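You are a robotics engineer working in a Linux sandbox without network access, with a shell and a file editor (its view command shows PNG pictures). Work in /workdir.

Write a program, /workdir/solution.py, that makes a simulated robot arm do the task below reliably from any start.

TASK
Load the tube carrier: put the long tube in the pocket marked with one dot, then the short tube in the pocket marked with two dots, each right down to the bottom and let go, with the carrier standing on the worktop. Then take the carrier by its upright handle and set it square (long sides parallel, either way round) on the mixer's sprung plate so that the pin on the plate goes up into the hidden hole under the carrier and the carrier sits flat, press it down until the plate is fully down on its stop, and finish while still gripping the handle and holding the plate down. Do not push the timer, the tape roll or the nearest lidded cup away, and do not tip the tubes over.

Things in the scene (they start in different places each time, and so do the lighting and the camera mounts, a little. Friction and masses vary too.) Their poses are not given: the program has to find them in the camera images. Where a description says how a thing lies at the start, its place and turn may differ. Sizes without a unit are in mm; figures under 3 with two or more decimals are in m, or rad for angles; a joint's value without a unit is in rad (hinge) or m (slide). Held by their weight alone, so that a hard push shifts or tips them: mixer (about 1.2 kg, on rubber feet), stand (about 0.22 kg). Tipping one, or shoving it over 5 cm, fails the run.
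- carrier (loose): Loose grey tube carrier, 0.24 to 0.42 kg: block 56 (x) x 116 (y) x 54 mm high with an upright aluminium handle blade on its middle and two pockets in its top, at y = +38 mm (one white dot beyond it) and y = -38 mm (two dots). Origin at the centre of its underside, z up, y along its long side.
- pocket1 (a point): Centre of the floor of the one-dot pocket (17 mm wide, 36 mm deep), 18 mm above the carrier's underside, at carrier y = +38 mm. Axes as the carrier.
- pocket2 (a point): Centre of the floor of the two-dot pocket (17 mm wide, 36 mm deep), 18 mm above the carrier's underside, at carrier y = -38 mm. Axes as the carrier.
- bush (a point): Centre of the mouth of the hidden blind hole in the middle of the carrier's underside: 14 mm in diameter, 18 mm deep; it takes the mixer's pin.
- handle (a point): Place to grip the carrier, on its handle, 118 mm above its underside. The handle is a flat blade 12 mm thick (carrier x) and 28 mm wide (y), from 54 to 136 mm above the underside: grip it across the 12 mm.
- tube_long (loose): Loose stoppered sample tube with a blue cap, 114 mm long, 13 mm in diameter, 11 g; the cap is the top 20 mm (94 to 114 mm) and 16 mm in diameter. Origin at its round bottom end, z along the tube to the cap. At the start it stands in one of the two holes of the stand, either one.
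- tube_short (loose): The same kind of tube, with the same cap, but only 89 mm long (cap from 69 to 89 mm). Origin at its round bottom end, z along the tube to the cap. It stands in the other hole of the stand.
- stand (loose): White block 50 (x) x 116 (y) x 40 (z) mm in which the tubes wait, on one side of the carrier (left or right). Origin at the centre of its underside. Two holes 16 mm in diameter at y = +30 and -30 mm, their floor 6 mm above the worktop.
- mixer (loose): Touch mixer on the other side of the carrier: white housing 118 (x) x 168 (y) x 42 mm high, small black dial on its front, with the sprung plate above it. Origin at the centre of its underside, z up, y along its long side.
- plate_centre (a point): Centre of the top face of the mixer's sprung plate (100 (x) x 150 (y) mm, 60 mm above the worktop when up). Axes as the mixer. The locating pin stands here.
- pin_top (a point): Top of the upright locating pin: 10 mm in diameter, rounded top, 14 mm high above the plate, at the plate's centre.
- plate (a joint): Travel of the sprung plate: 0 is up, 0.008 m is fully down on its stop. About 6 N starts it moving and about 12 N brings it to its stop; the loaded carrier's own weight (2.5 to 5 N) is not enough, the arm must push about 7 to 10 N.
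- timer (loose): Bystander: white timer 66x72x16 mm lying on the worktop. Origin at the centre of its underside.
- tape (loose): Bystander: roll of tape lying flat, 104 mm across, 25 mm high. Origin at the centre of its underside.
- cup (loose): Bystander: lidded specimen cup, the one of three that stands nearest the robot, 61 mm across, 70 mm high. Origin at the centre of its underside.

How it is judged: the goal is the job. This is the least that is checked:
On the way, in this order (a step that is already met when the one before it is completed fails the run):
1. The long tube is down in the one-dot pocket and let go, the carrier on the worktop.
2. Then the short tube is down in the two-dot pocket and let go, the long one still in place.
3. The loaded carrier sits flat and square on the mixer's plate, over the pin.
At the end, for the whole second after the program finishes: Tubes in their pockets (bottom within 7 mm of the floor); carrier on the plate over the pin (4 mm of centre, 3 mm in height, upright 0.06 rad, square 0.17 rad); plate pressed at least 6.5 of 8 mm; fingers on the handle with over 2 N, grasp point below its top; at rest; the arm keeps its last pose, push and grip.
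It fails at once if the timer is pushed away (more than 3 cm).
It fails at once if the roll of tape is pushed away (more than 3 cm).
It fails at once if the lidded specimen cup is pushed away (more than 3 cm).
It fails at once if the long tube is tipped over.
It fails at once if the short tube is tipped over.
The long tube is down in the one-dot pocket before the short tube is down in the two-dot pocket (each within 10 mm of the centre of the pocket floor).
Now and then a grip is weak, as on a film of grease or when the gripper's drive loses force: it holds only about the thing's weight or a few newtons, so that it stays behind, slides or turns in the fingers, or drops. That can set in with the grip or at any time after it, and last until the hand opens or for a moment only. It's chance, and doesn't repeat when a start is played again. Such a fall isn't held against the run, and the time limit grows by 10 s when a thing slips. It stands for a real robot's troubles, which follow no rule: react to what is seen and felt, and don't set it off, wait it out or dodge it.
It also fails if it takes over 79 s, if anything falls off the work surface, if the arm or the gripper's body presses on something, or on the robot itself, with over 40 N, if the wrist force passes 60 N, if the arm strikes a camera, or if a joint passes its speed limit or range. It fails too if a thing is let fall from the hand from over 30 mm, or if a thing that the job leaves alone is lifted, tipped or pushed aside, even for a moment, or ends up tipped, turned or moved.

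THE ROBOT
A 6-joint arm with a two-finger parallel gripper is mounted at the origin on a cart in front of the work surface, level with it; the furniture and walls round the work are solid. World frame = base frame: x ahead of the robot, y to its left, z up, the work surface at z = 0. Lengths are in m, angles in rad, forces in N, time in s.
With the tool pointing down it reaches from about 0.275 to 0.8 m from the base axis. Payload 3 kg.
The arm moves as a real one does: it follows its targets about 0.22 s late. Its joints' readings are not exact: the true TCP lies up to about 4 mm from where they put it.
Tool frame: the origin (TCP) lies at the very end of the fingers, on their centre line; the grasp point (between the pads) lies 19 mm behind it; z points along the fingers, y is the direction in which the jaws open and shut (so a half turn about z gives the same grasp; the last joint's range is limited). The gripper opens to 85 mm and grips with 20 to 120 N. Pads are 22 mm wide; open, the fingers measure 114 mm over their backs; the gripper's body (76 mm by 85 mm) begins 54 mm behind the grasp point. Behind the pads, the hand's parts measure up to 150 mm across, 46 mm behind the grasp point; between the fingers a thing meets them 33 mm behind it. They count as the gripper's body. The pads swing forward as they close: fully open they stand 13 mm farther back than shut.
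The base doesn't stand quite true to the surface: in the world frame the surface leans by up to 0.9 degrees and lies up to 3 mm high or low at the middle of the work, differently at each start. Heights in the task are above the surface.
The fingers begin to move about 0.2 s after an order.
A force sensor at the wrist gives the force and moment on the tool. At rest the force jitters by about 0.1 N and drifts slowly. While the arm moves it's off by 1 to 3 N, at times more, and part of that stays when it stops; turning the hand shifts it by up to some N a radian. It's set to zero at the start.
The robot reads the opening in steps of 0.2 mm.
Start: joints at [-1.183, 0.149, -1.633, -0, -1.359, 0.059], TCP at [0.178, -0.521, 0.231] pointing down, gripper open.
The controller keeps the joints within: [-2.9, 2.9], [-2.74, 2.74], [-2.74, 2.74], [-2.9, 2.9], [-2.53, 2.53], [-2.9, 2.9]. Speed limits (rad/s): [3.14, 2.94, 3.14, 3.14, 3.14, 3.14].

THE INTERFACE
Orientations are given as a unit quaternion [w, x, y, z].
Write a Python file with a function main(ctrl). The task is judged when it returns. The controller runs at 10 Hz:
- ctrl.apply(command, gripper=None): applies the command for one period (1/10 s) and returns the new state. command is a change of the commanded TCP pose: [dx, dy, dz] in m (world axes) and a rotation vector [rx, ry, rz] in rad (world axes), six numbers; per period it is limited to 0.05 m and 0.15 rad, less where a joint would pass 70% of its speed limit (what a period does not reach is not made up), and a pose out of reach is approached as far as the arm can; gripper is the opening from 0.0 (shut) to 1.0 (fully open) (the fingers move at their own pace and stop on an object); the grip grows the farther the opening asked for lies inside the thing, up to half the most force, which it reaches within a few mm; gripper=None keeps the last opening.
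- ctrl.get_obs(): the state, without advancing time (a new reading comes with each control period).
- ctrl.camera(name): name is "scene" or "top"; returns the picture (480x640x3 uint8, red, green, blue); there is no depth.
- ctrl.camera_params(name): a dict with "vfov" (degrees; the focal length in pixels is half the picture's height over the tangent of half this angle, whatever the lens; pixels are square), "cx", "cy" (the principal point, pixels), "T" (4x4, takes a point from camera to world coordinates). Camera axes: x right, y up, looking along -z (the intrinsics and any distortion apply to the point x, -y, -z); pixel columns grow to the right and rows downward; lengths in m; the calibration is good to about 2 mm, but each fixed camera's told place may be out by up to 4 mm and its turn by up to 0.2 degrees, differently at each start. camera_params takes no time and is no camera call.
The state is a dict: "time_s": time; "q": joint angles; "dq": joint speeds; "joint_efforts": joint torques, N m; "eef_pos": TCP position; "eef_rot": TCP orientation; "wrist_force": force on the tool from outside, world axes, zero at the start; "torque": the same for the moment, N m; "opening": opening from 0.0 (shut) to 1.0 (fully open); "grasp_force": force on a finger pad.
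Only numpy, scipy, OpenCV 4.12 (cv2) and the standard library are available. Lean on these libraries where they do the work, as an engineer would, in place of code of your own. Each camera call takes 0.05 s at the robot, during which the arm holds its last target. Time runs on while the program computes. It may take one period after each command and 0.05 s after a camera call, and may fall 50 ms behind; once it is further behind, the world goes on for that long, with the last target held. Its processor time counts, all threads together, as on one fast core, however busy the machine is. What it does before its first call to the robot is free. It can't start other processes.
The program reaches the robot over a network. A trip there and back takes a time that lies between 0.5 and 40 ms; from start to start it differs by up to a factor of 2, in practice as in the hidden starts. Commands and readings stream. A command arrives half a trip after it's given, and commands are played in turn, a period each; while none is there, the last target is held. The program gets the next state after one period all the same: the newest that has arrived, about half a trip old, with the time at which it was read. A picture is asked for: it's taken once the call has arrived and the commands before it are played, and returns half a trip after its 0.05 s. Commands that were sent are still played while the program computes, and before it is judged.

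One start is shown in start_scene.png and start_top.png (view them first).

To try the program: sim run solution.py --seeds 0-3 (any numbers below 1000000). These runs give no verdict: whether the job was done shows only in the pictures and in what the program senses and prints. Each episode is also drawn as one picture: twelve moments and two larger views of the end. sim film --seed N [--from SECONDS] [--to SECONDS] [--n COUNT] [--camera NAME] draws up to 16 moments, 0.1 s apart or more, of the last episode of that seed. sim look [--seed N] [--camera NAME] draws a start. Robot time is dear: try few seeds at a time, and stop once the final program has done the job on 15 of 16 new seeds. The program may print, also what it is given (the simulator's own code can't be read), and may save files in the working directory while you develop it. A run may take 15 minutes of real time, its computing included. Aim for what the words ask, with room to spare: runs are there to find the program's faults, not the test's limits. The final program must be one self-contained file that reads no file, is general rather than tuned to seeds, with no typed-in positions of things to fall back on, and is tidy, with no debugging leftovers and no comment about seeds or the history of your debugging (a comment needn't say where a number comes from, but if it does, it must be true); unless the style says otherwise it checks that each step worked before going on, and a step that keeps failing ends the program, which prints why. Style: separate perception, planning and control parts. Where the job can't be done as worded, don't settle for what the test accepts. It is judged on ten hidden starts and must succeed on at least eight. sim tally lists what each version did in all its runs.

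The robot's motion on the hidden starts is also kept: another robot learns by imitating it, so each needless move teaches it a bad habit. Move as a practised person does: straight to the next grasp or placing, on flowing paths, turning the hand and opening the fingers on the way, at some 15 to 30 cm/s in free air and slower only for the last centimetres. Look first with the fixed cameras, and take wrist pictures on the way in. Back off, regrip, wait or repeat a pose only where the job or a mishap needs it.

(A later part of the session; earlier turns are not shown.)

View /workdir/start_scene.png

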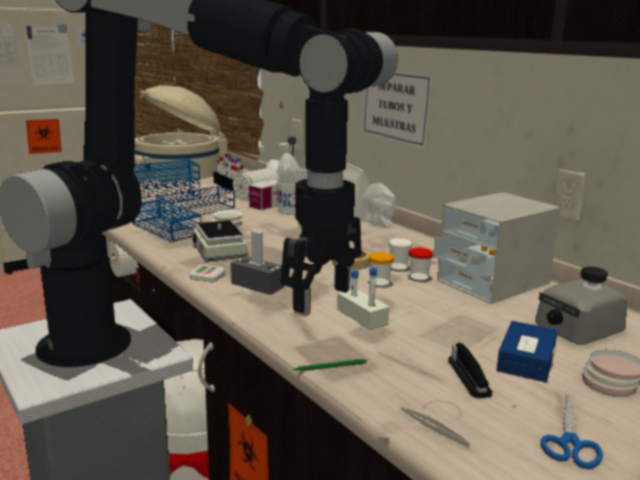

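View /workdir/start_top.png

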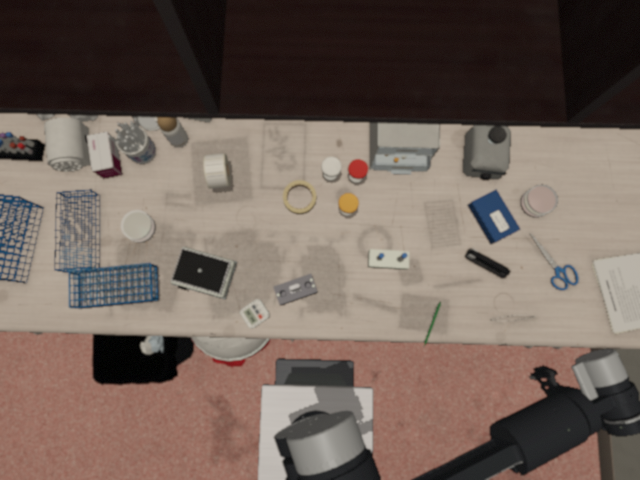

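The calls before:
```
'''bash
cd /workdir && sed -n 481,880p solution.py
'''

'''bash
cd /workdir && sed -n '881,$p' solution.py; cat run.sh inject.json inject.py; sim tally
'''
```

```text
        if k and np.median(cv2.remap(lighter, shaft, None, cv2.INTER_LINEAR)) > -0.12:  # a shadow is darker
            pose = Pose(spine[-1, k], turn(UP * yaw) @ turn((0, np.pi / 2 - pitch[k], 0)))
            best = max(best, (pose, best_shift(picture, draw_tube(pose, length), 1)[1]), key=lambda f: f[1])
    return best


# -------------------------------------------------------- perception: belief

# The tool pose that the joints report, and its linear and angular velocity.
Reading = namedtuple("Reading", "pose velocity spin")


class Belief:
    """A Kalman filter over the things' poses and the errors of cameras, worktop and arm.

    A thing's pose is kept in the frame of what carries it: the surface, a body or the tool.
    """
    ERRORS = {"top": [0.002] * 3 + [0.0016] * 3, "scene": [0.002] * 3 + [0.0016] * 3,
              "surface": [0.002, 0.007, 0.007], "arm": [0.002] * 5 + [0.001] * 3, "shutter": [0.0]}
    THINGS = ("carrier", "mixer", "stand", "long", "short")

    def __init__(self, cameras):
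        self.cameras, self.at, sigmas = cameras, {}, []
        for name, sigma in {**self.ERRORS, **{thing: [0.0] * 6 for thing in self.THINGS}}.items():
            self.at[name] = slice(len(sigmas), len(sigmas) + len(sigma))
            sigmas += sigma
        self.x, self.P = np.zeros(len(sigmas)), np.diag(np.square(sigmas))
        self.parent, self.rotation = {}, {}

    def part(self, name, x=None):
        return (self.x if x is None else x)[self.at[name]]

    def camera(self, name, x=None):
        return self.cameras[name].corrected(self.part(name, x))

    def true_tool(self, told, x=None):
        """Where the tool really is when the joints report the pose `told`."""
        error = self.part("arm", x)
        heading = turn(UP * np.arctan2(told.p[1], told.p[0]))
        shoulder, wrist = UP * 0.3, told(WRIST_JOINT)
        at_shoulder, at_wrist = turn(heading[:, 1:] @ error[:2]), turn(heading @ error[2:5])
        p = wrist + at_wrist @ (told.p - wrist) + heading @ error[5:]
        return Pose(shoulder + at_shoulder @ (p - shoulder), at_shoulder @ at_wrist @ told.R)

    def told_tool(self, true):
        return true * self.true_tool(true).inv() * true

    def local(self, name, x=None):
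        state = self.part(name, x)
        return Pose(state[:3].copy(), turn(state[3:]) @ self.rotation[name])

    def pose(self, name, reading=None, x=None):
        if name == "surface":
            height, roll, pitch = self.part(name, x)
            R, middle = turn((roll, pitch, 0)), np.array([0.5, 0.0, 0.0])
            return Pose(middle + UP * height - R @ middle, R)
        if name == "tool":
            late = self.part("shutter", x)[0]
            return self.true_tool(Pose(reading.pose.p + late * reading.velocity, turn(late * reading.spin) @ reading.pose.R), x)
        return self.pose(self.parent[name], reading, x) * self.local(name, x)

    def jacobian(self, function, step=1e-5):
        value = function(self.x)
        J = np.zeros((len(value), len(self.x)))
        for i in np.flatnonzero(np.diag(self.P)):
            x = self.x.copy()
            x[i] += step
            J[:, i] = (function(x) - value) / step
        return value, J

    def update(self, misfit, noise, gate=np.inf):
        """Learn that misfit(x) is zero, unless that is more than `gate` deviations from what was believed."""
        value, H = self.jacobian(misfit)
        inverse = np.linalg.inv(H @ self.P @ H.T + noise)
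        if value @ inverse @ value > gate ** 2:
            return False
        gain = self.P @ H.T @ inverse
        keep = np.eye(len(self.x)) - gain @ H
        self.x, self.P = self.x - gain @ value, keep @ self.P @ keep.T + gain @ noise @ gain.T
        return True

    def reset(self, name, value, sigma):
        at = self.at[name]
        self.x[at], self.P[at], self.P[:, at] = value, 0, 0
        self.loosen(name, sigma)

    def loosen(self, name, sigma):
        self.P[self.at[name], self.at[name]] += np.diag(np.square(sigma))

    def put(self, name, parent, pose, sigma):
        self.parent[name], self.rotation[name] = parent, pose.R
        self.reset(name, np.r_[pose.p, 0, 0, 0], sigma)

    def move(self, name, pose):
        """The thing has gone to `pose`, and its errors with it."""
        self.rotation[name], self.x[self.at[name]] = pose.R, np.r_[pose.p, 0, 0, 0]

    def hand_over(self, name, parent, reading):
        """The thing stays where it is but is carried by `parent` from now on."""
        def relative(x):
            return self.pose(parent, reading, x).inv() * self.pose(name, reading, x)

        R = relative(self.x).R
        value, J = self.jacobian(lambda x: np.r_[relative(x).p, rotvec_of(relative(x).R @ R.T)])
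        F = np.eye(len(self.x))
        F[self.at[name]], self.x[self.at[name]] = J, value
        self.P, self.parent[name], self.rotation[name] = F @ self.P @ F.T, parent, R

    def held(self):
        return next((name for name, parent in self.parent.items() if parent == "tool"), None)

    def gripped(self, name, reading):
        """The pads have closed: they centre the thing and turn it parallel to themselves."""
        self.hand_over(name, "tool", reading)
        self.loosen(name, (0.0005, 0.03, 0.001, 0.5, 0.004, 0.5))
        axes = slice(1, 3) if name == "carrier" else slice(2, 3)

        def off_centre(x):
            pose = self.local(name, x)
            return np.r_[pose.p[1], pose.R[1, axes] / 10]

        for _ in range(2):
            self.update(off_centre, 0.0003 ** 2 * np.eye(len(off_centre(self.x))))


class Perception:
    """Finds the things in the top picture and keeps the belief current from later pictures."""
    # Standard deviations of a thing's position and turn in the frame of what carries it.
    STANDING = (0.01, 0.01, 0, 0, 0, 0.2)
    PERCHED = (0.01, 0.01, 0.006, 0.08, 0.08, 0.2)
    LYING = (0.01, 0.01, 0.0004, 0.004, 0.004, 0.2)
    UPRIGHT_IN_HOLE = (0.0005, 0.0005, 0.0002, 0.008, 0.008, 0)
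    LOOSE_IN_HOLE = (0.001, 0.001, 0.0002, 0.04, 0.04, 0)
    NUDGED = (0.001, 0.001, 0, 0, 0, 0.015)
    SLID = (0.001, 0, 0.01, 0, 0.02, 0)

    def __init__(self, cameras):
        self.belief = Belief(cameras)
        self.first_top = self.backdrop = None
        self.measured = set()

    def survey(self, image):
        belief, self.first_top = self.belief, image
        camera = belief.camera("top")
        stand, caps = find_stand(image, camera)
        self.take_in("mixer", find_mixer(image, camera), self.STANDING, image)
        self.take_in("stand", stand, self.STANDING, image)
        self.locate_carrier(image, fallen=False)

        # A cap seems the farther off its hole the higher it stands, which tells the tubes apart.
        def cap_error(name, y, pixel):
            cap = belief.pose("stand")((0, y, HOLE_FLOOR + TUBE_LENGTH[name] - CAP_HEIGHT / 2))
            return belief.camera("top").project(cap) - pixel

        def mismatch(order):
            return np.linalg.norm(cap_error(order[0], HOLE_Y, caps[0]) - cap_error(order[1], -HOLE_Y, caps[1]))

        for name, y, pixel in zip(min(("long", "short"), ("short", "long"), key=mismatch), (HOLE_Y, -HOLE_Y), caps):
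            belief.put(name, "stand", upright((0, y), 0, HOLE_FLOOR), self.UPRIGHT_IN_HOLE)
            self.measure_cap(name, pixel)

    def take_in(self, name, pose, sigma, image):
        """Start afresh on a body found in the top picture, at `pose` as for a level worktop."""
        self.belief.put(name, "surface", pose, sigma)
        self.measured -= {(name, "top"), (name, "scene")}
        if not self.measure_body(name, "top", Picture(image, self.belief.camera("top")), None, 3):
            raise Failure(f"the {name} does not match its shape")

    def locate_carrier(self, image, fallen):
        """Find the carrier on the worktop or, if it has fallen, perhaps on the mixer's plate."""
        belief = self.belief
        camera, mixer, stand = belief.camera("top"), belief.pose("mixer").p, belief.pose("stand").p

        def free_worktop(view):
            return view.near(np.array([0.5, 0.0]), 0.42) & ~view.near(mixer, 0.08) & ~view.near(stand, 0.045)

        options = [(*find_carrier(image, camera, 0.0, free_worktop), self.STANDING)]
        if fallen:
            tilts = list(product(np.linspace(-0.2, 0.2, 5), np.linspace(-0.36, 0.36, 7)))
            options.append((*find_carrier(image, camera, PLATE[2], lambda view: view.near(mixer, 0.08), tilts), self.PERCHED))
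        pose, score, dots, sigma = max(options, key=lambda option: option[1])
        if score < (0.45 if fallen and dots < 0.2 else 0.3):
            raise Failure("the carrier is not to be seen standing anywhere")
        self.take_in("carrier", pose, sigma, image)

    def survey_again(self, image):
        """After a mishap: find the carrier and both tubes, wherever they are now."""
        belief, lost = self.belief, self.belief.held()
        camera = belief.camera("top")
        for name in BODIES:
            self.nudged(name)
            in_place = name != lost and self.measure_body(name, "top", Picture(image, camera), None, 3)
            if name == "carrier" and not in_place:
                self.locate_carrier(image, fallen=True)
        caps = find_caps(image, camera)
        holes = [("stand", upright((0, y), 0, HOLE_FLOOR)) for y in (HOLE_Y, -HOLE_Y)]
        holes += [("carrier", upright((0, y), 0, POCKET_FLOOR)) for y in POCKET_Y.values()]
        for name in sorted(TUBE_LENGTH, key=lambda tube: tube == lost):
            own = [(parent, seat) for parent, seat in holes
                   if name == lost or (parent == belief.parent[name] and seat.p[1] * belief.local(name).p[1] > 0)]
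            del caps[self.locate_tube(name, own, caps, image, name == lost)]

    def locate_tube(self, name, holes, caps, image, fallen):
        """Find a tube standing in one of the holes, or lying; returns the index of its cap."""
        belief, length = self.belief, TUBE_LENGTH[name]
        camera = belief.camera("top")
        standing = []
        for (parent, seat), (index, pixel) in product(holes, enumerate(caps)):
            cap = (belief.pose(parent) * seat)(UP * (length - CAP_HEIGHT / 2))
            if np.linalg.norm(camera.at_height(pixel, cap[2]) - cap) < 0.014:
                standing.append((parent, seat, index))
        picture = Picture(image, camera, backdrop=self.first_top)
        lying = [(*find_lying_tube(picture, pixel, length, self.ground()), index)
                 for index, pixel in enumerate(caps[:3]) if fallen or not standing]
        pose, score, index = max(lying, key=lambda f: f[1], default=(None, 0.0, None))
        if standing and score < 0.35:
            parent, seat, index = standing[0]
            belief.put(name, parent, seat, self.LOOSE_IN_HOLE)
            self.measure_cap(name, caps[index])
        elif score > 0.25:
            belief.put(name, "surface", belief.pose("surface").inv() * pose, self.LYING)
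            fit = fit_pose(picture, lambda p: draw_tube(p, length), pose, UP * length * 0.7, [UP * 0.06], 1)
            self.absorb(name, "top", fit, None)
        else:
            raise Failure(f"the {name} tube is not to be seen")
        return index

    def ground(self):
        """A function for the height of the worktop, or of the body that stands there, under points."""
        surface = self.belief.pose("surface")
        bodies = [(self.belief.pose(name).inv(), np.array(size)) for name, (_, size) in BODIES.items()]

        def height(points):
            tops = [(abs(to_body(points)[..., :2]) < size[:2] / 2).all(-1) * size[2] for to_body, size in bodies]
            return surface(points * (1, 1, 0))[..., 2] + np.max(tops, axis=0)

        return height

    def measure_cap(self, name, pixel):
        belief, cap = self.belief, UP * (TUBE_LENGTH[name] - CAP_HEIGHT / 2)
        return belief.update(lambda x: belief.camera("top", x).project(belief.pose(name, None, x)(cap)) - pixel,
                             0.35 ** 2 * np.eye(2), gate=5)

    def drawing(self, name, pose, eye):
        if name in BODIES:
            return BODIES[name][0](pose, eye)
        sunk = {"stand": STAND[2] - HOLE_FLOOR, "carrier": CARRIER[2] - POCKET_FLOOR}.get(self.belief.parent[name], 0)
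        return draw_tube(pose, TUBE_LENGTH[name], sunk)

    def absorb(self, name, view, fit, reading):
        belief = self.belief
        return fit is not None and belief.update(
            lambda x: fit.misfit(belief.pose(name, reading, x), belief.camera(view, x)), fit.cov, gate=4.5)

    def measure_body(self, name, view, picture, reading, reach):
        draw, size = BODIES[name]
        fit = fit_pose(picture, lambda pose: draw(pose, picture.camera.pose.p),
                       self.belief.pose(name, reading), UP * size[2], [UP * 0.05], reach)
        if self.absorb(name, view, fit, reading):
            self.measured.add((name, view))
        return (name, view) in self.measured

    def nudged(self, name):
        self.belief.loosen(name, self.NUDGED)
        self.measured -= {(name, "top"), (name, "scene")}

    def put_back(self, name, parent, pose, reading):
        """The thing gripped at `reading` rests at `pose` in the frame of `parent` again."""
        self.belief.hand_over(name, parent, reading)
        self.belief.move(name, pose)
        if parent in BODIES:
            self.belief.loosen(name, self.LOOSE_IN_HOLE)
        else:
            self.nudged(name)

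    def scene_picture(self, image, name, reading, gap, backdrop=None):
        """The scene picture without the parts where something may hide the named thing or pass for it."""
        belief = self.belief
        camera = belief.camera("scene")
        eye, poses = camera.pose.p, {thing: belief.pose(thing, reading) for thing in belief.parent}
        poses["tool"] = belief.pose("tool", reading)

        def nearer(other):
            return np.linalg.norm((poses[other].p - eye)[:2]) < np.linalg.norm((poses[name].p - eye)[:2])

        hidden = draw_hand(poses["tool"], gap) if nearer("tool") or belief.parent[name] == "tool" else []
        for other, parent in belief.parent.items():
            if other == name or (other == "mixer" and poses[name].p[2] > HOUSING[2]):
                continue
            if parent == name or nearer(other) or (name in TUBE_LENGTH and "carrier" in (other, parent)):
                hidden += self.drawing(other, poses[other], eye)
                if other == "mixer":
                    hidden += box("housing", poses[other], HOUSING, 0, HOUSING[2], eye)
        return Picture(image, camera, hidden, backdrop, 0.25 if name in TUBE_LENGTH else 0.45)

    def study(self, image, reading, gap):
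        """Take in a scene picture. A generator, so that the work can be spread over control periods."""
        belief = self.belief
        belief.reset("shutter", 0.0, [0.025])
        picture = Picture(image, belief.camera("scene"))
        eye = picture.camera.pose.p
        fit = fit_pose(picture, lambda pose: draw_wrist(pose, eye), belief.pose("tool", reading), (0, 0, -0.2), [], 7)
        self.absorb("tool", "scene", fit, reading)
        if belief.held():
            self.measure_held(belief.held(), image, reading, gap)
        for name in BODIES:
            if belief.parent[name] != "tool" and (name, "scene") not in self.measured:
                yield
                self.measure_body(name, "scene", self.scene_picture(image, name, reading, gap), reading, 6)
        self.remember_backdrop(image, reading, gap)
        belief.reset("shutter", 0.0, [0.0])

    def measure_held(self, name, image, reading, gap):
        """See how a thing hangs in the fingers. A clear tube shows best against the remembered backdrop."""
        belief = self.belief
        camera, pose = belief.camera("scene"), belief.pose(name, reading)

        def fit_against(backdrop, axis, reach, sag):
            return fit_pose(self.scene_picture(image, name, reading, gap, backdrop),
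                            lambda p: self.drawing(name, p, camera.pose.p), pose, UP * 0.025, [axis * 0.05], reach, sag)

        def clear(fit):
            return fit is not None and fit.score > 0.45 and fit.cov[1, 1] < 0.7

        def fit_tube(sag):
            axis = camera.pose.R[:, 2]
            fit = fit_against(self.backdrop, axis, 3, sag) or fit_against(None, axis, 2, sag)
            return fit and fit._replace(cov=fit.cov + np.diag([0, 0.6 ** 2, 0]))  # the round end is faint

        fit = fit_against(None, UP, 8, 10) if name == "carrier" else fit_tube(0)
        if name != "carrier" and not clear(fit):
            lower = fit_tube(9)
            fit = lower if clear(lower) else fit
        if not self.absorb(name, "scene", fit, reading) and clear(fit):
            belief.loosen(name, self.SLID)
            self.absorb(name, "scene", fit, reading)

    def remember_backdrop(self, image, reading, gap):
        """Keep the latest sight of each pixel that the hand and its load did not cover (-1 if none)."""
        belief = self.belief
        camera = belief.camera("scene")
        moving = draw_hand(belief.pose("tool", reading), gap + 0.02)
        for name in TUBE_LENGTH:
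            if belief.parent[name] == "tool":
                moving += cylinder("tube", belief.pose(name, reading), 0.016, -0.015, TUBE_LENGTH[name])
        if self.backdrop is None:
            self.backdrop = np.full(image.shape, -1, np.int16)
        np.copyto(self.backdrop, image, where=~silhouette(image, camera, moving)[..., None])


# ------------------------------------------------------------------ planning

PERIOD = 0.1
DOWN = np.array([[0.0, -1, 0], [-1, 0, 0], [0, 0, -1]])  # tool pointing down, jaws along x
APPROACH_GAP = 0.038
CLUTTER_HEIGHT = 0.072  # the lidded cups are the tallest things left alone near the work
CLEARANCE = 0.012
YAW_RANGE = 1.2  # how far clockwise of its bearing from the base the last joint lets the hand turn
CAP_IN_PADS = {"long": 0.024, "short": 0.018}  # how far the fingertips reach below the cap's top


def progress(distance, speed):
    """Share of a move done after each period: smooth ramps round a stretch at `speed`."""
    ramp = int(np.clip(np.sqrt(distance / 0.7) / PERIOD + 1, 2, 6))
    steady = max(ramp - 1, int(np.ceil(distance / speed / PERIOD)))
    velocity = np.convolve(np.ones(steady), np.hanning(ramp + 2)[1:-1] ** 0.5)
    return np.cumsum(velocity) / velocity.sum()


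def bearing(point):
    return np.arctan2(point[1], point[0])


def yaw_and_lean(pose):
    """A hand's turn about the vertical, counted so as to stay within the last joint's range, and its lean."""
    lean, middle = swing(-UP, pose.R[:, 2]), bearing(pose(WRIST_JOINT)) + np.pi / 2
    return np.r_[middle + wrap(Pose(pose.p, turn(-lean) @ pose.R @ DOWN.T).yaw - middle), lean]


def handier(goal):
    """goal(side, ...) is the same grasp for both half turns `side`; fix the one that suits the wrist."""
    def effort(side):
        pose = goal(side)
        return (yaw_and_lean(pose)[0] - bearing(pose(WRIST_JOINT)) + YAW_RANGE) % (2 * np.pi)

    return partial(goal, min((np.eye(3), turn(UP * np.pi)), key=effort))


def steadied(pose, lifted, lift):
    """Keeps the start of a lift straight: the wrist joint overcomes its friction before the
    shoulder and elbow do, and would swing the fingers inward, so it is held back a little."""
    fade = min(lift, 0.075)
    angle = 0.014 * np.interp(lifted, [0, 0.006, 0.53 * fade, fade], [0, 1, 1, 0])
    pivot = pose(WRIST_JOINT)
    R = turn(unit(np.cross(pivot, UP)) * angle)
    return Pose(pivot + R @ (pose.p - pivot), R @ pose.R)


class Planner:
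    """Turns the belief into goals and paths.
```

```text

    A goal is a function that gives the tool pose, as the joints should report it, for the
    belief as it is then; those for placing take the height above the final place.
    """

    def __init__(self, belief):
        self.belief = belief

    def grasp(self, name):
        """The goal for gripping a thing, and the thing's width there."""
        if name == "carrier":
            return self.handle_grasp(), HANDLE[0]
        if self.belief.parent[name] == "surface":
            return self.lying_grasp(name)
        return self.cap_grasp(name), 2 * CAP_RADIUS

    def cap_grasp(self, name):
        """In the stand the jaws close across the scene camera's line of sight, where the hand is best known."""
        belief = self.belief

        def goal(side):
            cap = belief.pose(name)(UP * (TUBE_LENGTH[name] - CAP_IN_PADS[name]))
            sight = bearing(cap - belief.camera("scene").pose.p) - np.pi / 2
            across = belief.pose("surface").R @ turn(UP * max(sight, bearing(cap) - YAW_RANGE + 0.05))
            return belief.told_tool(Pose(cap, (across if belief.parent[name] == "stand" else belief.pose("carrier").R) @ side @ DOWN))

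        return handier(goal)

    def lying_grasp(self, name):
        """The hand leans over the cap's end, so that it can stand the tube up without a regrip."""
        belief = self.belief

        def goal(along, radius, lean, side):
            tube = belief.pose(name)
            lean = max(lean - np.arcsin(tube.R[2, 2]), 0.1)
            R = turn(UP * (bearing(tube.R[:, 2]) - np.pi / 2)) @ turn((-lean, 0, 0)) @ DOWN
            pad_corner = tube(UP * along) - UP * (radius - 0.0005)
            return belief.told_tool(Pose(pad_corner + R[:, 0] * PAD_WIDTH / 2, R @ side))

        length, lying = TUBE_LENGTH[name], belief.pose(name)
        # Leaning far toward the base would bring the wrist into line with the forearm, where it can't turn.
        leans = (0.3,) if lying.R[:, 2] @ unit(lying.p) < -0.35 else (0.6, 0.45, 0.3)
        places = [(length - CAP_HEIGHT / 2, CAP_RADIUS)] + [(along, TUBE_RADIUS) for along in np.arange(length - 0.034, 0.053, -0.013)]
        for lean, (along, radius) in product(leans, places):
            pose = goal(along, radius, lean, np.eye(3))
            if self.safe_heights(pose.p[None, :2], pose.R[None], -1.0, 0.002, ignore=name)[0] < pose.p[2]:
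                return handier(partial(goal, along, radius, lean)), 2 * radius
        raise Failure(f"the {name} tube lies too close to something for the hand to reach it")

    def handle_grasp(self):
        return handier(lambda side: self.belief.told_tool(
            self.belief.pose("carrier") * Pose(UP * (HANDLE_GRIP - PAD_CENTRE), side @ DOWN)))

    def tube_into_pocket(self, name):
        """The held tube upright over its pocket, the jaws across the carrier."""
        belief = self.belief

        def goal(side, height=0.0):
            carrier, held = belief.pose("carrier"), belief.local(name)
            R = carrier.R @ side @ DOWN
            R = turn(swing(R @ held.R[:, 2], carrier.R[:, 2])) @ R
            return belief.told_tool(Pose(carrier((0, POCKET_Y[name], POCKET_FLOOR + height)) - R @ held.p, R))

        lean = goal(np.eye(3)).R[:, 2] @ belief.pose("carrier").R[:, 1]
        if abs(lean) < 0.3:
            return handier(goal)
        return partial(goal, turn(UP * np.pi * (lean * POCKET_Y[name] > 0)))  # a leaning hand leans away from the handle

    def carrier_onto_plate(self):
        """The held carrier square over the pin; the height counts from the raised plate."""
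        belief = self.belief
        return handier(lambda side, height=0.0: belief.told_tool(
            belief.pose("mixer") * Pose(UP * (PLATE[2] + height), side) * belief.local("carrier").inv()))

    def search_offsets(self, place, spacing):
        """Sideways corrections to try in turn, first along the scene camera's line of sight."""
        along = unit((place - self.belief.camera("scene").pose.p) * (1, 1, 0))
        pattern = [(0, 0), (1, 0), (-1, 0), *product((0.5, -0.5), (0.87, -0.87)), (1.9, 0), (-1.9, 0)]
        return spacing * np.array(pattern) @ [along, np.cross(UP, along)]

    def obstacles(self, ignore):
        """(pose, size) of what stands on the worktop."""
        belief = self.belief
        shapes = [("mixer", (*HOUSING[:2], PLATE[2] + PIN_HEIGHT)), ("stand", STAND), ("carrier", CARRIER), ("carrier", HANDLE)]
        shapes += [(name, (2 * CAP_RADIUS, 2 * CAP_RADIUS, length)) for name, length in TUBE_LENGTH.items()]
        return [(belief.pose(name), size) for name, size in shapes
                if name != ignore and "tool" not in (belief.parent[name], belief.parent.get(belief.parent[name]))]

    def moving_parts(self):
        """(point in the tool frame, radius) of the undersides of the hand and its load."""
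        parts = [((0, side * y, z), radius) for side in (1, -1)
                 for y, z, radius in ((0.022, 0, 0.012), (0.043, -0.05, 0.016), (0.058, -0.09, 0.018))]
        parts += [((0, 0, -0.045), 0.02), ((0, 0, -0.08), 0.043), ((0, 0, -0.15), 0.04)]
        name = self.belief.held()
        if name:
            held = self.belief.local(name)
            parts += [(held((0, y, 0)), 0.04) for y in (0.03, -0.03)] if name == "carrier" else [(held.p, CAP_RADIUS)]
        return parts

    def safe_heights(self, places, rotations, floor=CLUTTER_HEIGHT, margin=CLEARANCE, ignore=None):
        """The lowest safe TCP height at each place."""
        lowest, obstacles = np.full(len(places), -np.inf), self.obstacles(ignore)
        lean = np.linalg.norm(rotations[:, :2, 2], axis=1)
        for point, radius in self.moving_parts():
            offset = rotations @ point
            tops = np.full(len(places), floor)
            for pose, size in obstacles:
                outside = np.abs((places + offset[:, :2] - pose.p[:2]) @ turn(UP * pose.yaw)[:2, :2]) - np.array(size[:2]) / 2
                near = np.linalg.norm(np.maximum(outside, 0), axis=1) < radius + margin
                tops[near] = np.maximum(tops[near], pose(UP * size[2])[2])
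            lowest = np.maximum(lowest, tops + margin - offset[:, 2] + radius * lean)
        return lowest

    def path(self, start, goal):
        """Poses, one a period: up, across and down, overlapping as far as the obstacles allow.

        Also returns the index at which the move across ends.
        """
        across, angles = (goal.p - start.p)[:2], yaw_and_lean(start)
        change = yaw_and_lean(goal) - angles
        length = max(np.linalg.norm(across), 0.22 * abs(change[0]), 0.6 * np.linalg.norm(change[1:]), 1e-6)
        share = np.r_[0, progress(length, 0.28)]
        places = start.p[:2] + np.outer(share, across)
        inner = places[np.linalg.norm(places, axis=1).argmin()]
        places += np.outer(4 * share * (1 - share), unit(inner) * np.clip(0.38 - np.linalg.norm(inner), 0, length / 4))
        rotations = np.array([turn(a[1:]) @ turn(UP * a[0]) @ DOWN for a in angles + np.outer(share, change)])
        safe = self.safe_heights(places, rotations)
        safe = np.max([safe, np.r_[safe[1:], 0], np.r_[0, safe[:-1]]], axis=0)
        safe[(np.minimum(share, 1 - share) * length < 0.001) | (length < 0.016)] = -np.inf
        top = max(safe.max() + 0.018, start.p[2], goal.p[2])
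        rise = (top - start.p[2]) * (np.r_[0, progress(top - start.p[2], 0.2)] - 1)
        fall = (goal.p[2] - top) * np.r_[0, progress(top - goal.p[2], 0.14)]

        def delayed(values, delay, size):
            return values[np.clip(np.arange(size) - delay, 0, len(values) - 1)]

        n = len(share)
        lead = next(k for k in range(len(rise)) if (top + delayed(rise, -k, n) >= safe).all())
        lag = next(k for k in range(max(n - len(fall), -lead), n + 1)
                   if (top + delayed(rise, -lead, n) + delayed(fall, k, n) >= safe).all())
        total = max(len(rise), lead + n, lead + lag + len(fall))
        heights = top + delayed(rise, 0, total) + delayed(fall, lead + lag, total)
        poses = [Pose((*place, z), R) for place, z, R in zip(delayed(places, lead, total), heights, delayed(rotations, lead, total))]
        if top - start.p[2] > 0.02:
            poses[:len(rise)] = [steadied(pose, pose.p[2] - start.p[2], top - start.p[2]) for pose in poses[:len(rise)]]
        return poses[1:], lead + n - 2


# ------------------------------------------------------------------- control

class Lost(Exception):
    """A thing is not where it should be and has to be found again."""


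class Robot:
    """Streams poses to the arm, watches the grip, and works on pictures between commands."""
    SHUTTER_LEAD = 0.153  # a picture is about this much older than the first reading after it
    FIRM = 30.0  # pad force below which a grip counts as weak

    def __init__(self, ctrl, perception):
        self.ctrl, self.perception = ctrl, perception
        self.history = deque([ctrl.get_obs()], maxlen=20)
        self.command = self.pose
        self.pending = deque()
        self.empty_gap = None  # while holding: fingers closer than this have nothing between them
        self.weak = False
        self.unloaded = self.obs["wrist_force"]  # what the wrist felt just before the last grip

    @staticmethod
    def pose_in(obs):
        return Pose(obs["eef_pos"], Rotation.from_quat(obs["eef_rot"], scalar_first=True).as_matrix())

    @property
    def obs(self):
        return self.history[-1]

    @property
    def pose(self):
        return self.pose_in(self.obs)

    @property
    def gap(self):
        return self.obs["opening"] * FULL_OPENING

    @property
    def reading(self):
        return Reading(self.pose, np.zeros(3), np.zeros(3))

    def step(self, pose=None, gap=None):
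        pose = pose or self.command
        move = pose.p - self.command.p
        move *= min(1, 0.04 / max(np.linalg.norm(move), 1e-9))
        twist = rotvec_of(pose.R @ self.command.R.T)
        twist *= min(1, 0.14 / max(np.linalg.norm(twist), 1e-9))
        self.history.append(self.ctrl.apply(np.r_[move, twist], None if gap is None else gap / FULL_OPENING))
        self.command = Pose(self.command.p + move, turn(twist) @ self.command.R)
        if self.pending and next(self.pending[0], "done") == "done":
            self.pending.popleft()
        if self.empty_gap and self.obs["grasp_force"] < self.FIRM:
            self.weak = True
            if self.gap < self.empty_gap and self.obs["grasp_force"] < 5:
                self.empty_gap = None
                self.pending.clear()
                raise Lost("slipped out of the fingers")

    def resync(self):
        """If the arm has come to rest away from where it was sent, carry on from where it is."""
        pose, resting = self.pose, np.abs(self.obs["dq"]).max() < 0.01
        if resting and (np.linalg.norm((pose.p - self.command.p)[:2]) > 0.003 or np.linalg.norm(rotvec_of(pose.R @ self.command.R.T)) > 0.04):
            self.command = pose

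    def look(self):
        """Take a scene picture; it is studied during the next periods."""
        before, image = self.obs, self.ctrl.camera("scene")

        def study():
            after = next((obs for obs in self.history if obs["time_s"] > before["time_s"]), before)
            a, b, span = self.pose_in(before), self.pose_in(after), max(after["time_s"] - before["time_s"], PERIOD)
            velocity, spin = (b.p - a.p) / span, rotvec_of(b.R @ a.R.T) / span
            since = span - self.SHUTTER_LEAD
            reading = Reading(Pose(a.p + since * velocity, turn(since * spin) @ a.R), velocity, spin)
            yield from self.perception.study(image, reading, before["opening"] * FULL_OPENING)

        self.pending.append(study())

    def finish_looking(self):
        while self.pending:
            for _ in self.pending.popleft():
                pass

    def follow(self, planner, goal, gap=None, looks=(0,), stop=lambda pose: False):
        """Travel to goal(), which may shift as pictures come in; False if stop(next pose) ends it early.

        `looks` says when to take pictures, in periods from the end of the move across.
        """
        planned = goal()
        poses, arrival = planner.path(self.command, planned)
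        shift, twist = np.zeros(3), np.zeros(3)
        for k in count():
            now = goal()
            to_shift, to_twist = now.p - planned.p - shift, rotvec_of(now.R @ planned.R.T) - twist
            if k >= max(len(poses), arrival + max(looks, default=0) + 1) and not self.pending and np.linalg.norm(to_shift) < 0.0005:
                return True
            shift = shift + np.clip(to_shift, -0.003, (0.003, 0.003, 0.015))
            twist = twist + np.clip(to_twist, -0.02, 0.02)
            pose = poses[min(k, len(poses) - 1)]
            pose = Pose(pose.p + shift, turn(twist) @ pose.R)
            if stop(pose):
                return False
            self.step(pose, gap)
            if k - arrival in looks:
                self.look()

    def grip(self, width):
        """Close on a thing of the given width, once the arm has nearly arrived."""
        for _ in range(3):
            if np.linalg.norm(self.pose.p - self.command.p) > 0.008:
                self.step()
        self.unloaded = self.obs["wrist_force"]
        for _ in range(12):
            before = self.gap
            self.step(gap=width - 0.006)
            if self.gap < width + 0.002 and abs(self.gap - before) < 0.0005:
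                break
        self.weak, empty_gap = self.obs["grasp_force"] < self.FIRM, width - 0.002
        if self.gap > width + 0.002 or (self.weak and self.gap < empty_gap):
            raise Lost("the fingers did not close on it")
        self.empty_gap = empty_gap

    def release(self):
        self.empty_gap, shut = None, self.gap
        for _ in range(10):
            self.step(gap=APPROACH_GAP)
            if self.gap > min(shut + 0.004, APPROACH_GAP - 0.002):
                return
        raise Failure("the fingers do not open")


class Descent:
    """Lowers a held thing along the line goal(height), giving way to sideways contact."""
    TOUCH = 2.5

    def __init__(self, robot, goal, aside=(0, 0, 0), free=None):
        self.robot, self.goal, self.aside = robot, goal, np.array(aside, float)
        self.end = goal(0.0)
        self.axis = unit(goal(0.01).p - self.end.p)
        self.ordered = (robot.command.p - self.end.p) @ self.axis
        self.free = deque([robot.obs["wrist_force"] if free is None else free], maxlen=4)

    @property
    def height(self):
        return (self.robot.pose.p - self.end.p) @ self.axis

    @property
    def force(self):
        return self.robot.obs["wrist_force"] - np.mean(self.free, axis=0)

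    def go(self, height):
        self.ordered = height
        self.robot.step(self.end.shifted(height * self.axis + self.aside))

    def approach(self, height):
        """Come down to `height` and onto the line, noting what the force sensor reads in free air."""
        for k in range(25):
< truncated lines 305-307 >
...np.cross(lag, self.axis)) < 0.0016
            if self.force[2] > 2 * self.TOUCH or (self.ordered <= height and k >= 3 and on_line and not self.robot.pending):
                return
            if k >= 10:
                self.robot.resync()
            self.free.append(self.robot.obs["wrist_force"])
            self.go(max(self.ordered - 0.003, height))

    def feel(self, speed):
        sideways = self.force * (1, 1, 0)
        excess = np.linalg.norm(sideways) - 0.8 - 0.1 * abs(self.force[2])
        if excess > 0:
            self.aside += unit(sideways) * min(0.0003 * excess, 0.0008)
        self.go(self.ordered - speed * PERIOD)

    def until_touch(self, speed, lowest, touch=TOUCH):
        """Go down until something is touched, and ease off it; False if `lowest` comes first."""
        while self.force[2] < touch:
            if self.ordered <= lowest:
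                return False
            self.feel(speed)
        self.go(self.height + 0.0005)
        return True

    def set_down(self, speed, touch):
        """Go down until something is touched or the arm itself has reached the end of the line."""
        for _ in range(12):
            if self.until_touch(speed, 0.0, touch) or self.height < 0.002:
                return
            self.go(0.0)

    def press(self, lowest):
        """Go down through the plate's sprung travel and lean on its stop; False if the grip gives way first."""
        contact = None
        while self.force[2] < 14:
            slack = self.robot.obs["grasp_force"] < Robot.FIRM and self.height < -0.002
            if slack or self.height < lowest or self.ordered < lowest - 0.012:
                self.go(self.height)
                return False
            contact = None if self.force[2] < 4.5 else self.height if contact is None else contact
            self.feel(0.02 if self.ordered > max(contact or 0, 0) - 0.005 else 0.007)
        self.go(self.height - 0.0015)
        for k in range(25):
            short = self.force[2] < 16
            if k >= 2 and not short:
                return self.height > lowest
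            self.go(self.ordered - 0.0003 * short)
        return False


# ----------------------------------------------------------------------- job

class Job:
    def __init__(self, ctrl):
        self.ctrl = ctrl
        self.perception = Perception({name: Camera.from_params(ctrl.camera_params(name)) for name in ("top", "scene")})
        self.belief = self.perception.belief
        self.planner, self.robot = Planner(self.belief), Robot(ctrl, self.perception)
        self.out_of_view = self.robot.command

    def run(self):
        self.perception.survey(self.ctrl.camera("top"))
        self.robot.look()
        self.robot.finish_looking()
        for attempt in range(4):
            try:
                if attempt:
                    self.find_again()
                for name in TUBE_LENGTH:
                    if not self.is_loaded(name):
                        self.load_tube(name)
                return self.mount_carrier()
            except Lost as mishap:
                self.say(f"{self.belief.held() or 'grasp'}: {mishap}")
        raise Failure("things keep getting lost")

    def say(self, text):
        print(f"{self.robot.obs['time_s']:5.1f} s  {text}")

    def is_loaded(self, name):
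        return self.belief.parent[name] == "carrier" and self.belief.local(name).p[1] * POCKET_Y[name] > 0

    def find_again(self):
        """Take the arm out of the top camera's way and survey the worktop once it is still."""
        robot = self.robot
        robot.release()
        robot.follow(self.planner, lambda: self.out_of_view, APPROACH_GAP, looks=())
        caps = None
        for _ in range(12):
            image = self.ctrl.camera("top")
            before, caps = caps, find_caps(image, self.belief.camera("top"))
            if before and all(min(np.linalg.norm(cap - old) for old in before) < 0.4 for cap in caps[:2]):
                break
            for _ in range(3):
                robot.step()
        robot.resync()
        self.perception.survey_again(image)

    def take(self, name, looks=(0,)):
        robot, belief = self.robot, self.belief
        goal, width = self.planner.grasp(name)
        if name in TUBE_LENGTH and belief.parent[name] == "surface":
            robot.follow(self.planner, lambda: goal().shifted(UP * 0.012), APPROACH_GAP, looks)
            descent = Descent(robot, lambda height: goal().shifted(UP * height))
            descent.approach(0.005)
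            descent.set_down(0.012, Descent.TOUCH)
        else:
            robot.follow(self.planner, goal, APPROACH_GAP, looks)
        robot.grip(width)
        if belief.parent[name] == "stand":
            self.perception.nudged("stand")
        belief.gripped(name, robot.reading)

    def fetch(self, name, destination, hover):
        """Grip a thing and carry it to `hover` above its destination, whose goal is returned."""
        robot, belief = self.robot, self.belief
        # A tube can be set back only as long as it is still inside its hole.
        set_back_within, stays_within = (0.1, 0.085) if name == "carrier" else (0.03, 0.06)
        looks = (0,)
        for _ in range(4):
            parent, resting = belief.parent[name], belief.local(name)
            self.take(name, looks)
            start, goal = robot.command, destination()

            def just_lifted(pose, lift):
                return np.linalg.norm((pose.p - start.p)[:2]) < 0.012 and (pose.p - start.p)[2] < lift

            def unsafe(pose):
                """With a weak grip, neither leave the start nor come down on the destination."""
                return robot.weak and (just_lifted(robot.command, set_back_within) or pose.p[2] < robot.command.p[2] - 0.003)

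            try:
                if robot.follow(self.planner, partial(goal, hover), looks=(-3, 1), stop=unsafe):
                    return goal
                if not just_lifted(robot.command, set_back_within):
                    self.say(f"{name}: the grip went weak on the way; checking how it hangs")
                    belief.loosen(name, Perception.SLID)
                    robot.follow(self.planner, partial(goal, hover + 0.03), looks=(-3, 1))
                    return goal
                self.say(f"{name}: weak grip; setting it back to grip anew")
                descent = Descent(robot, lambda height: start.shifted(UP * height), free=robot.unloaded)
                descent.go(max(descent.ordered - 0.014, 0))  # the lagging arm coasts up to about here
                descent.set_down(0.015, touch=4)
                looks = ()
            except Lost:
                if not just_lifted(robot.pose, stays_within):
                    raise
                self.say(f"{name}: it stayed behind; gripping anew")
                looks = (0,)
            robot.release()
            self.perception.put_back(name, parent, resting, Reading(start, np.zeros(3), np.zeros(3)))
        raise Failure(f"the {name} keeps slipping")

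    def load_tube(self, name):
        robot, depth = self.robot, CARRIER[2] - POCKET_FLOOR
        goal = self.fetch(name, partial(self.planner.tube_into_pocket, name), depth + 0.014)
        for offset in self.planner.search_offsets(goal().p, 0.0031):
            descent = Descent(robot, goal, offset, robot.unloaded)
            descent.approach(depth + 0.001)
            if not descent.until_touch(0.016, depth - 0.011) and self.lower_to_floor(descent):
                break
            self.say(f"{name}: it meets the pocket's rim; trying beside it")
            self.back_off(descent, depth + 0.016)
        else:
            raise Failure(f"the {name} tube does not go into its pocket")
        robot.release()
        self.belief.put(name, "carrier", upright((0, POCKET_Y[name]), 0, POCKET_FLOOR), Perception.LOOSE_IN_HOLE)
        self.perception.nudged("carrier")
        self.say(f"the {name} tube is in its pocket")

    def lower_to_floor(self, descent):
        """Finish with a tube whose end is already in its pocket; False if it sticks on the way."""
        entered_firmly = not self.robot.weak
        try:
            if descent.until_touch(0.025 if entered_firmly else 0.016, 0.005, touch=3.5) or descent.until_touch(0.008, -0.008):
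                return entered_firmly or descent.height < 0.006
        except Lost:
            pass
        if not entered_firmly:
            raise Lost("let go without feeling the pocket's floor")
        return True

    def back_off(self, descent, height):
        while descent.ordered < height:
            descent.go(descent.ordered + 0.006)
        for _ in range(2):
            self.robot.step()
        self.robot.look()

    def mount_carrier(self):
        robot, belief = self.robot, self.belief
        if self.carrier_is_seated():
            self.take("carrier")
            goal = self.planner.carrier_onto_plate()
        else:
            goal = self.fetch("carrier", self.planner.carrier_onto_plate, PIN_HEIGHT + 0.010)
        offsets = iter(self.planner.search_offsets(goal().p, 0.005))
        offset = next(offsets)
        for _ in range(10):
            descent = Descent(robot, goal, offset, robot.unloaded - UP * CARRIER_WEIGHT)
            if not self.carrier_is_seated():
                descent.approach(PIN_HEIGHT + 0.001)
            stopped = descent.press(-PLATE_TRAVEL - 0.005)
            belief.loosen("carrier", (0, 0, 0.004 if stopped else 0.012, 0, 0, 0))
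            robot.look()
            robot.step()
            robot.finish_looking()
            on_handle = abs(belief.local("carrier").p[2] - (HANDLE_GRIP - PAD_CENTRE)) < 0.009
            if not self.carrier_is_seated():
                self.say("carrier: it rests on top of the pin; trying beside it")
                self.back_off(descent, PIN_HEIGHT + 0.016)
                offset = next(offsets, None)
                if offset is None:
                    break
            elif stopped and on_handle and descent.force[2] > 13 and robot.obs["grasp_force"] > Robot.FIRM:
                return self.say(f"done: holding the plate on its stop with {descent.force[2]:.0f} N")
            else:
                self.say("carrier: the fingers slid on the handle; gripping anew")
                self.regrip_on_plate()
                offset = (robot.command.p - goal().p) * (1, 1, 0)
        raise Failure("the carrier cannot be pressed home over the pin")

    def regrip_on_plate(self):
        """Let the plate come up and take the handle again, from above: the arm is only exact going down."""
        robot, belief = self.robot, self.belief
        risen = belief.pose("carrier", robot.reading).shifted(-UP * self.carrier_on_plate()[2])
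        self.perception.put_back("carrier", "surface", belief.pose("surface").inv() * risen, robot.reading)
        robot.release()
        goal, _ = self.planner.grasp("carrier")
        robot.follow(self.planner, lambda: goal().shifted(UP * 0.03), looks=())
        self.take("carrier", looks=())

    def carrier_on_plate(self):
        """Where the middle of the carrier's underside is, seen from the middle of the raised plate."""
        belief = self.belief
        return belief.pose("mixer").inv()(belief.pose("carrier", self.robot.reading).p) - UP * PLATE[2]

    def carrier_is_seated(self):
        place = self.carrier_on_plate()
        return np.linalg.norm(place[:2]) < 0.012 and place[2] < 0.003


def main(ctrl):
    try:
        Job(ctrl).run()
    except Failure as reason:
        print(f"giving up: {reason}")
#!/bin/bash
cd /workdir; mkdir -p logs
cat src/[a-e]_*.py > solution.py; cat solution.py hook.py $EXTRA > devsol.py
sim run devsol.py --seeds $1 > out.txt
python3 - <<'P'
import re,os
for m in re.finditer(r'seed (\d+): (?:.*\n){1,6}?\s+key (\w+)',open('out.txt').read()):
    if os.path.exists(f'logs/{m[2]}.pkl'): os.rename(f'logs/{m[2]}.pkl',f'logs/{m[1]}.pkl')
P
grep -v -e "printed:" -e "  key " out.txt | sed "s,(forces.*limit),,"
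{"11":{"drop":{"carrier":{"at":36,"for":15,"by":-0.0001}}},
 "23":{"drop":{"long":{"at":2,"for":3},"carrier":{"at":2,"for":4}}},
 "28":{"drop":{"short":{"at":33,"for":3},"carrier":{"at":17,"for":3}}}}

import json as _js
_CFG = {}
_main2 = main
def main(ctrl):
    key = _hl.md5(ctrl.camera_params("top")["T"].tobytes()).hexdigest()[:6]
    seeds = {l.split()[-1]: l.split()[1].rstrip(":") for l in open("/workdir/seeds.txt") if l.startswith("seed")}
    _CFG.clear(); _CFG.update(_js.load(open("/workdir/inject.json")).get(seeds.get(key), {}))
    _main2(ctrl)
def _biased(goal, name):
    b = np.r_[_CFG.get("bias", {}).get(name, [0, 0]), 0] / 1000
    return lambda height=0.0: goal(height).shifted(b)
_tp, _cp = Planner.tube_into_pocket, Planner.carrier_onto_plate
Planner.tube_into_pocket = lambda s, n: _biased(_tp(s, n), n)
Planner.carrier_onto_plate = lambda s: _biased(_cp(s), "carrier")
_step = Robot.step
def step(s, pose=None, gap=None):
    name = s.perception.belief.held()
    d = _CFG.get("drop", {}).get(name)
    if d and s.empty_gap:
        d["k"] = d.get("k", 0) + 1
        w = 0.012 if name == "carrier" else 0.016
        if d["k"] == d["at"]: gap = w + d.get("by", 0.002); print("    INJECT open", name, s.obs["time_s"], s.pose.p)
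        if d["k"] == d["at"] + d["for"]: gap = 0 if name == "carrier" else 0.011
    elif d and d.get("k", 0) >= d["at"]: del _CFG["drop"][name]
    return _step(s, pose, gap)
Robot.step = step
version 1, grab.py: 2 runs, on seeds 0-1; peak wrist force 0 N, highest fall 0 mm, largest shift of a thing to be left alone 0 mm
version 2, explore.py: 1 runs, on seeds 0; peak wrist force 1 N, highest fall 0 mm, largest shift of a thing to be left alone 0 mm
version 3, grab.py: 16 runs, on seeds 0-7,11,14,20,23,25,28-29,40; peak wrist force 0 N, highest fall 0 mm, largest shift of a thing to be left alone 0 mm
version 4, devsol.py: 1 runs, on seeds 0; peak wrist force 33 N, highest fall 0 mm, largest shift of a thing to be left alone 7 mm
version 5, devsol.py: 6 runs, on seeds 1-6; peak wrist force 19 N, highest fall 0 mm, largest shift of a thing to be left alone 6 mm
version 6, devsol.py: 4 runs, on seeds 2-3,7,11; peak wrist force 20 N, highest fall 0 mm, largest shift of a thing to be left alone 8 mm
version 7, devsol.py: 4 runs, on seeds 0-1,4,6; peak wrist force 29 N, highest fall 77 mm, largest shift of a thing to be left alone 7 mm
version 8, devsol.py: 3 runs, on seeds 4,14,20; peak wrist force 20 N, highest fall 69 mm, largest shift of a thing to be left alone 2 mm
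version 9, devsol.py: 4 runs, on seeds 4,7,11,14; peak wrist force 22 N, highest fall 69 mm, largest shift of a thing to be left alone 1 mm
version 10, devsol.py: 8 runs, on seeds 100-107; peak wrist force 46 N, highest fall 1 mm, largest shift of a thing to be left alone 1 mm
version 11, devsol.py: 3 runs, on seeds 11,23,28; peak wrist force 65 N, highest fall 30 mm, largest shift of a thing to be left alone 0 mm
The program as it stands hasn't run.
```

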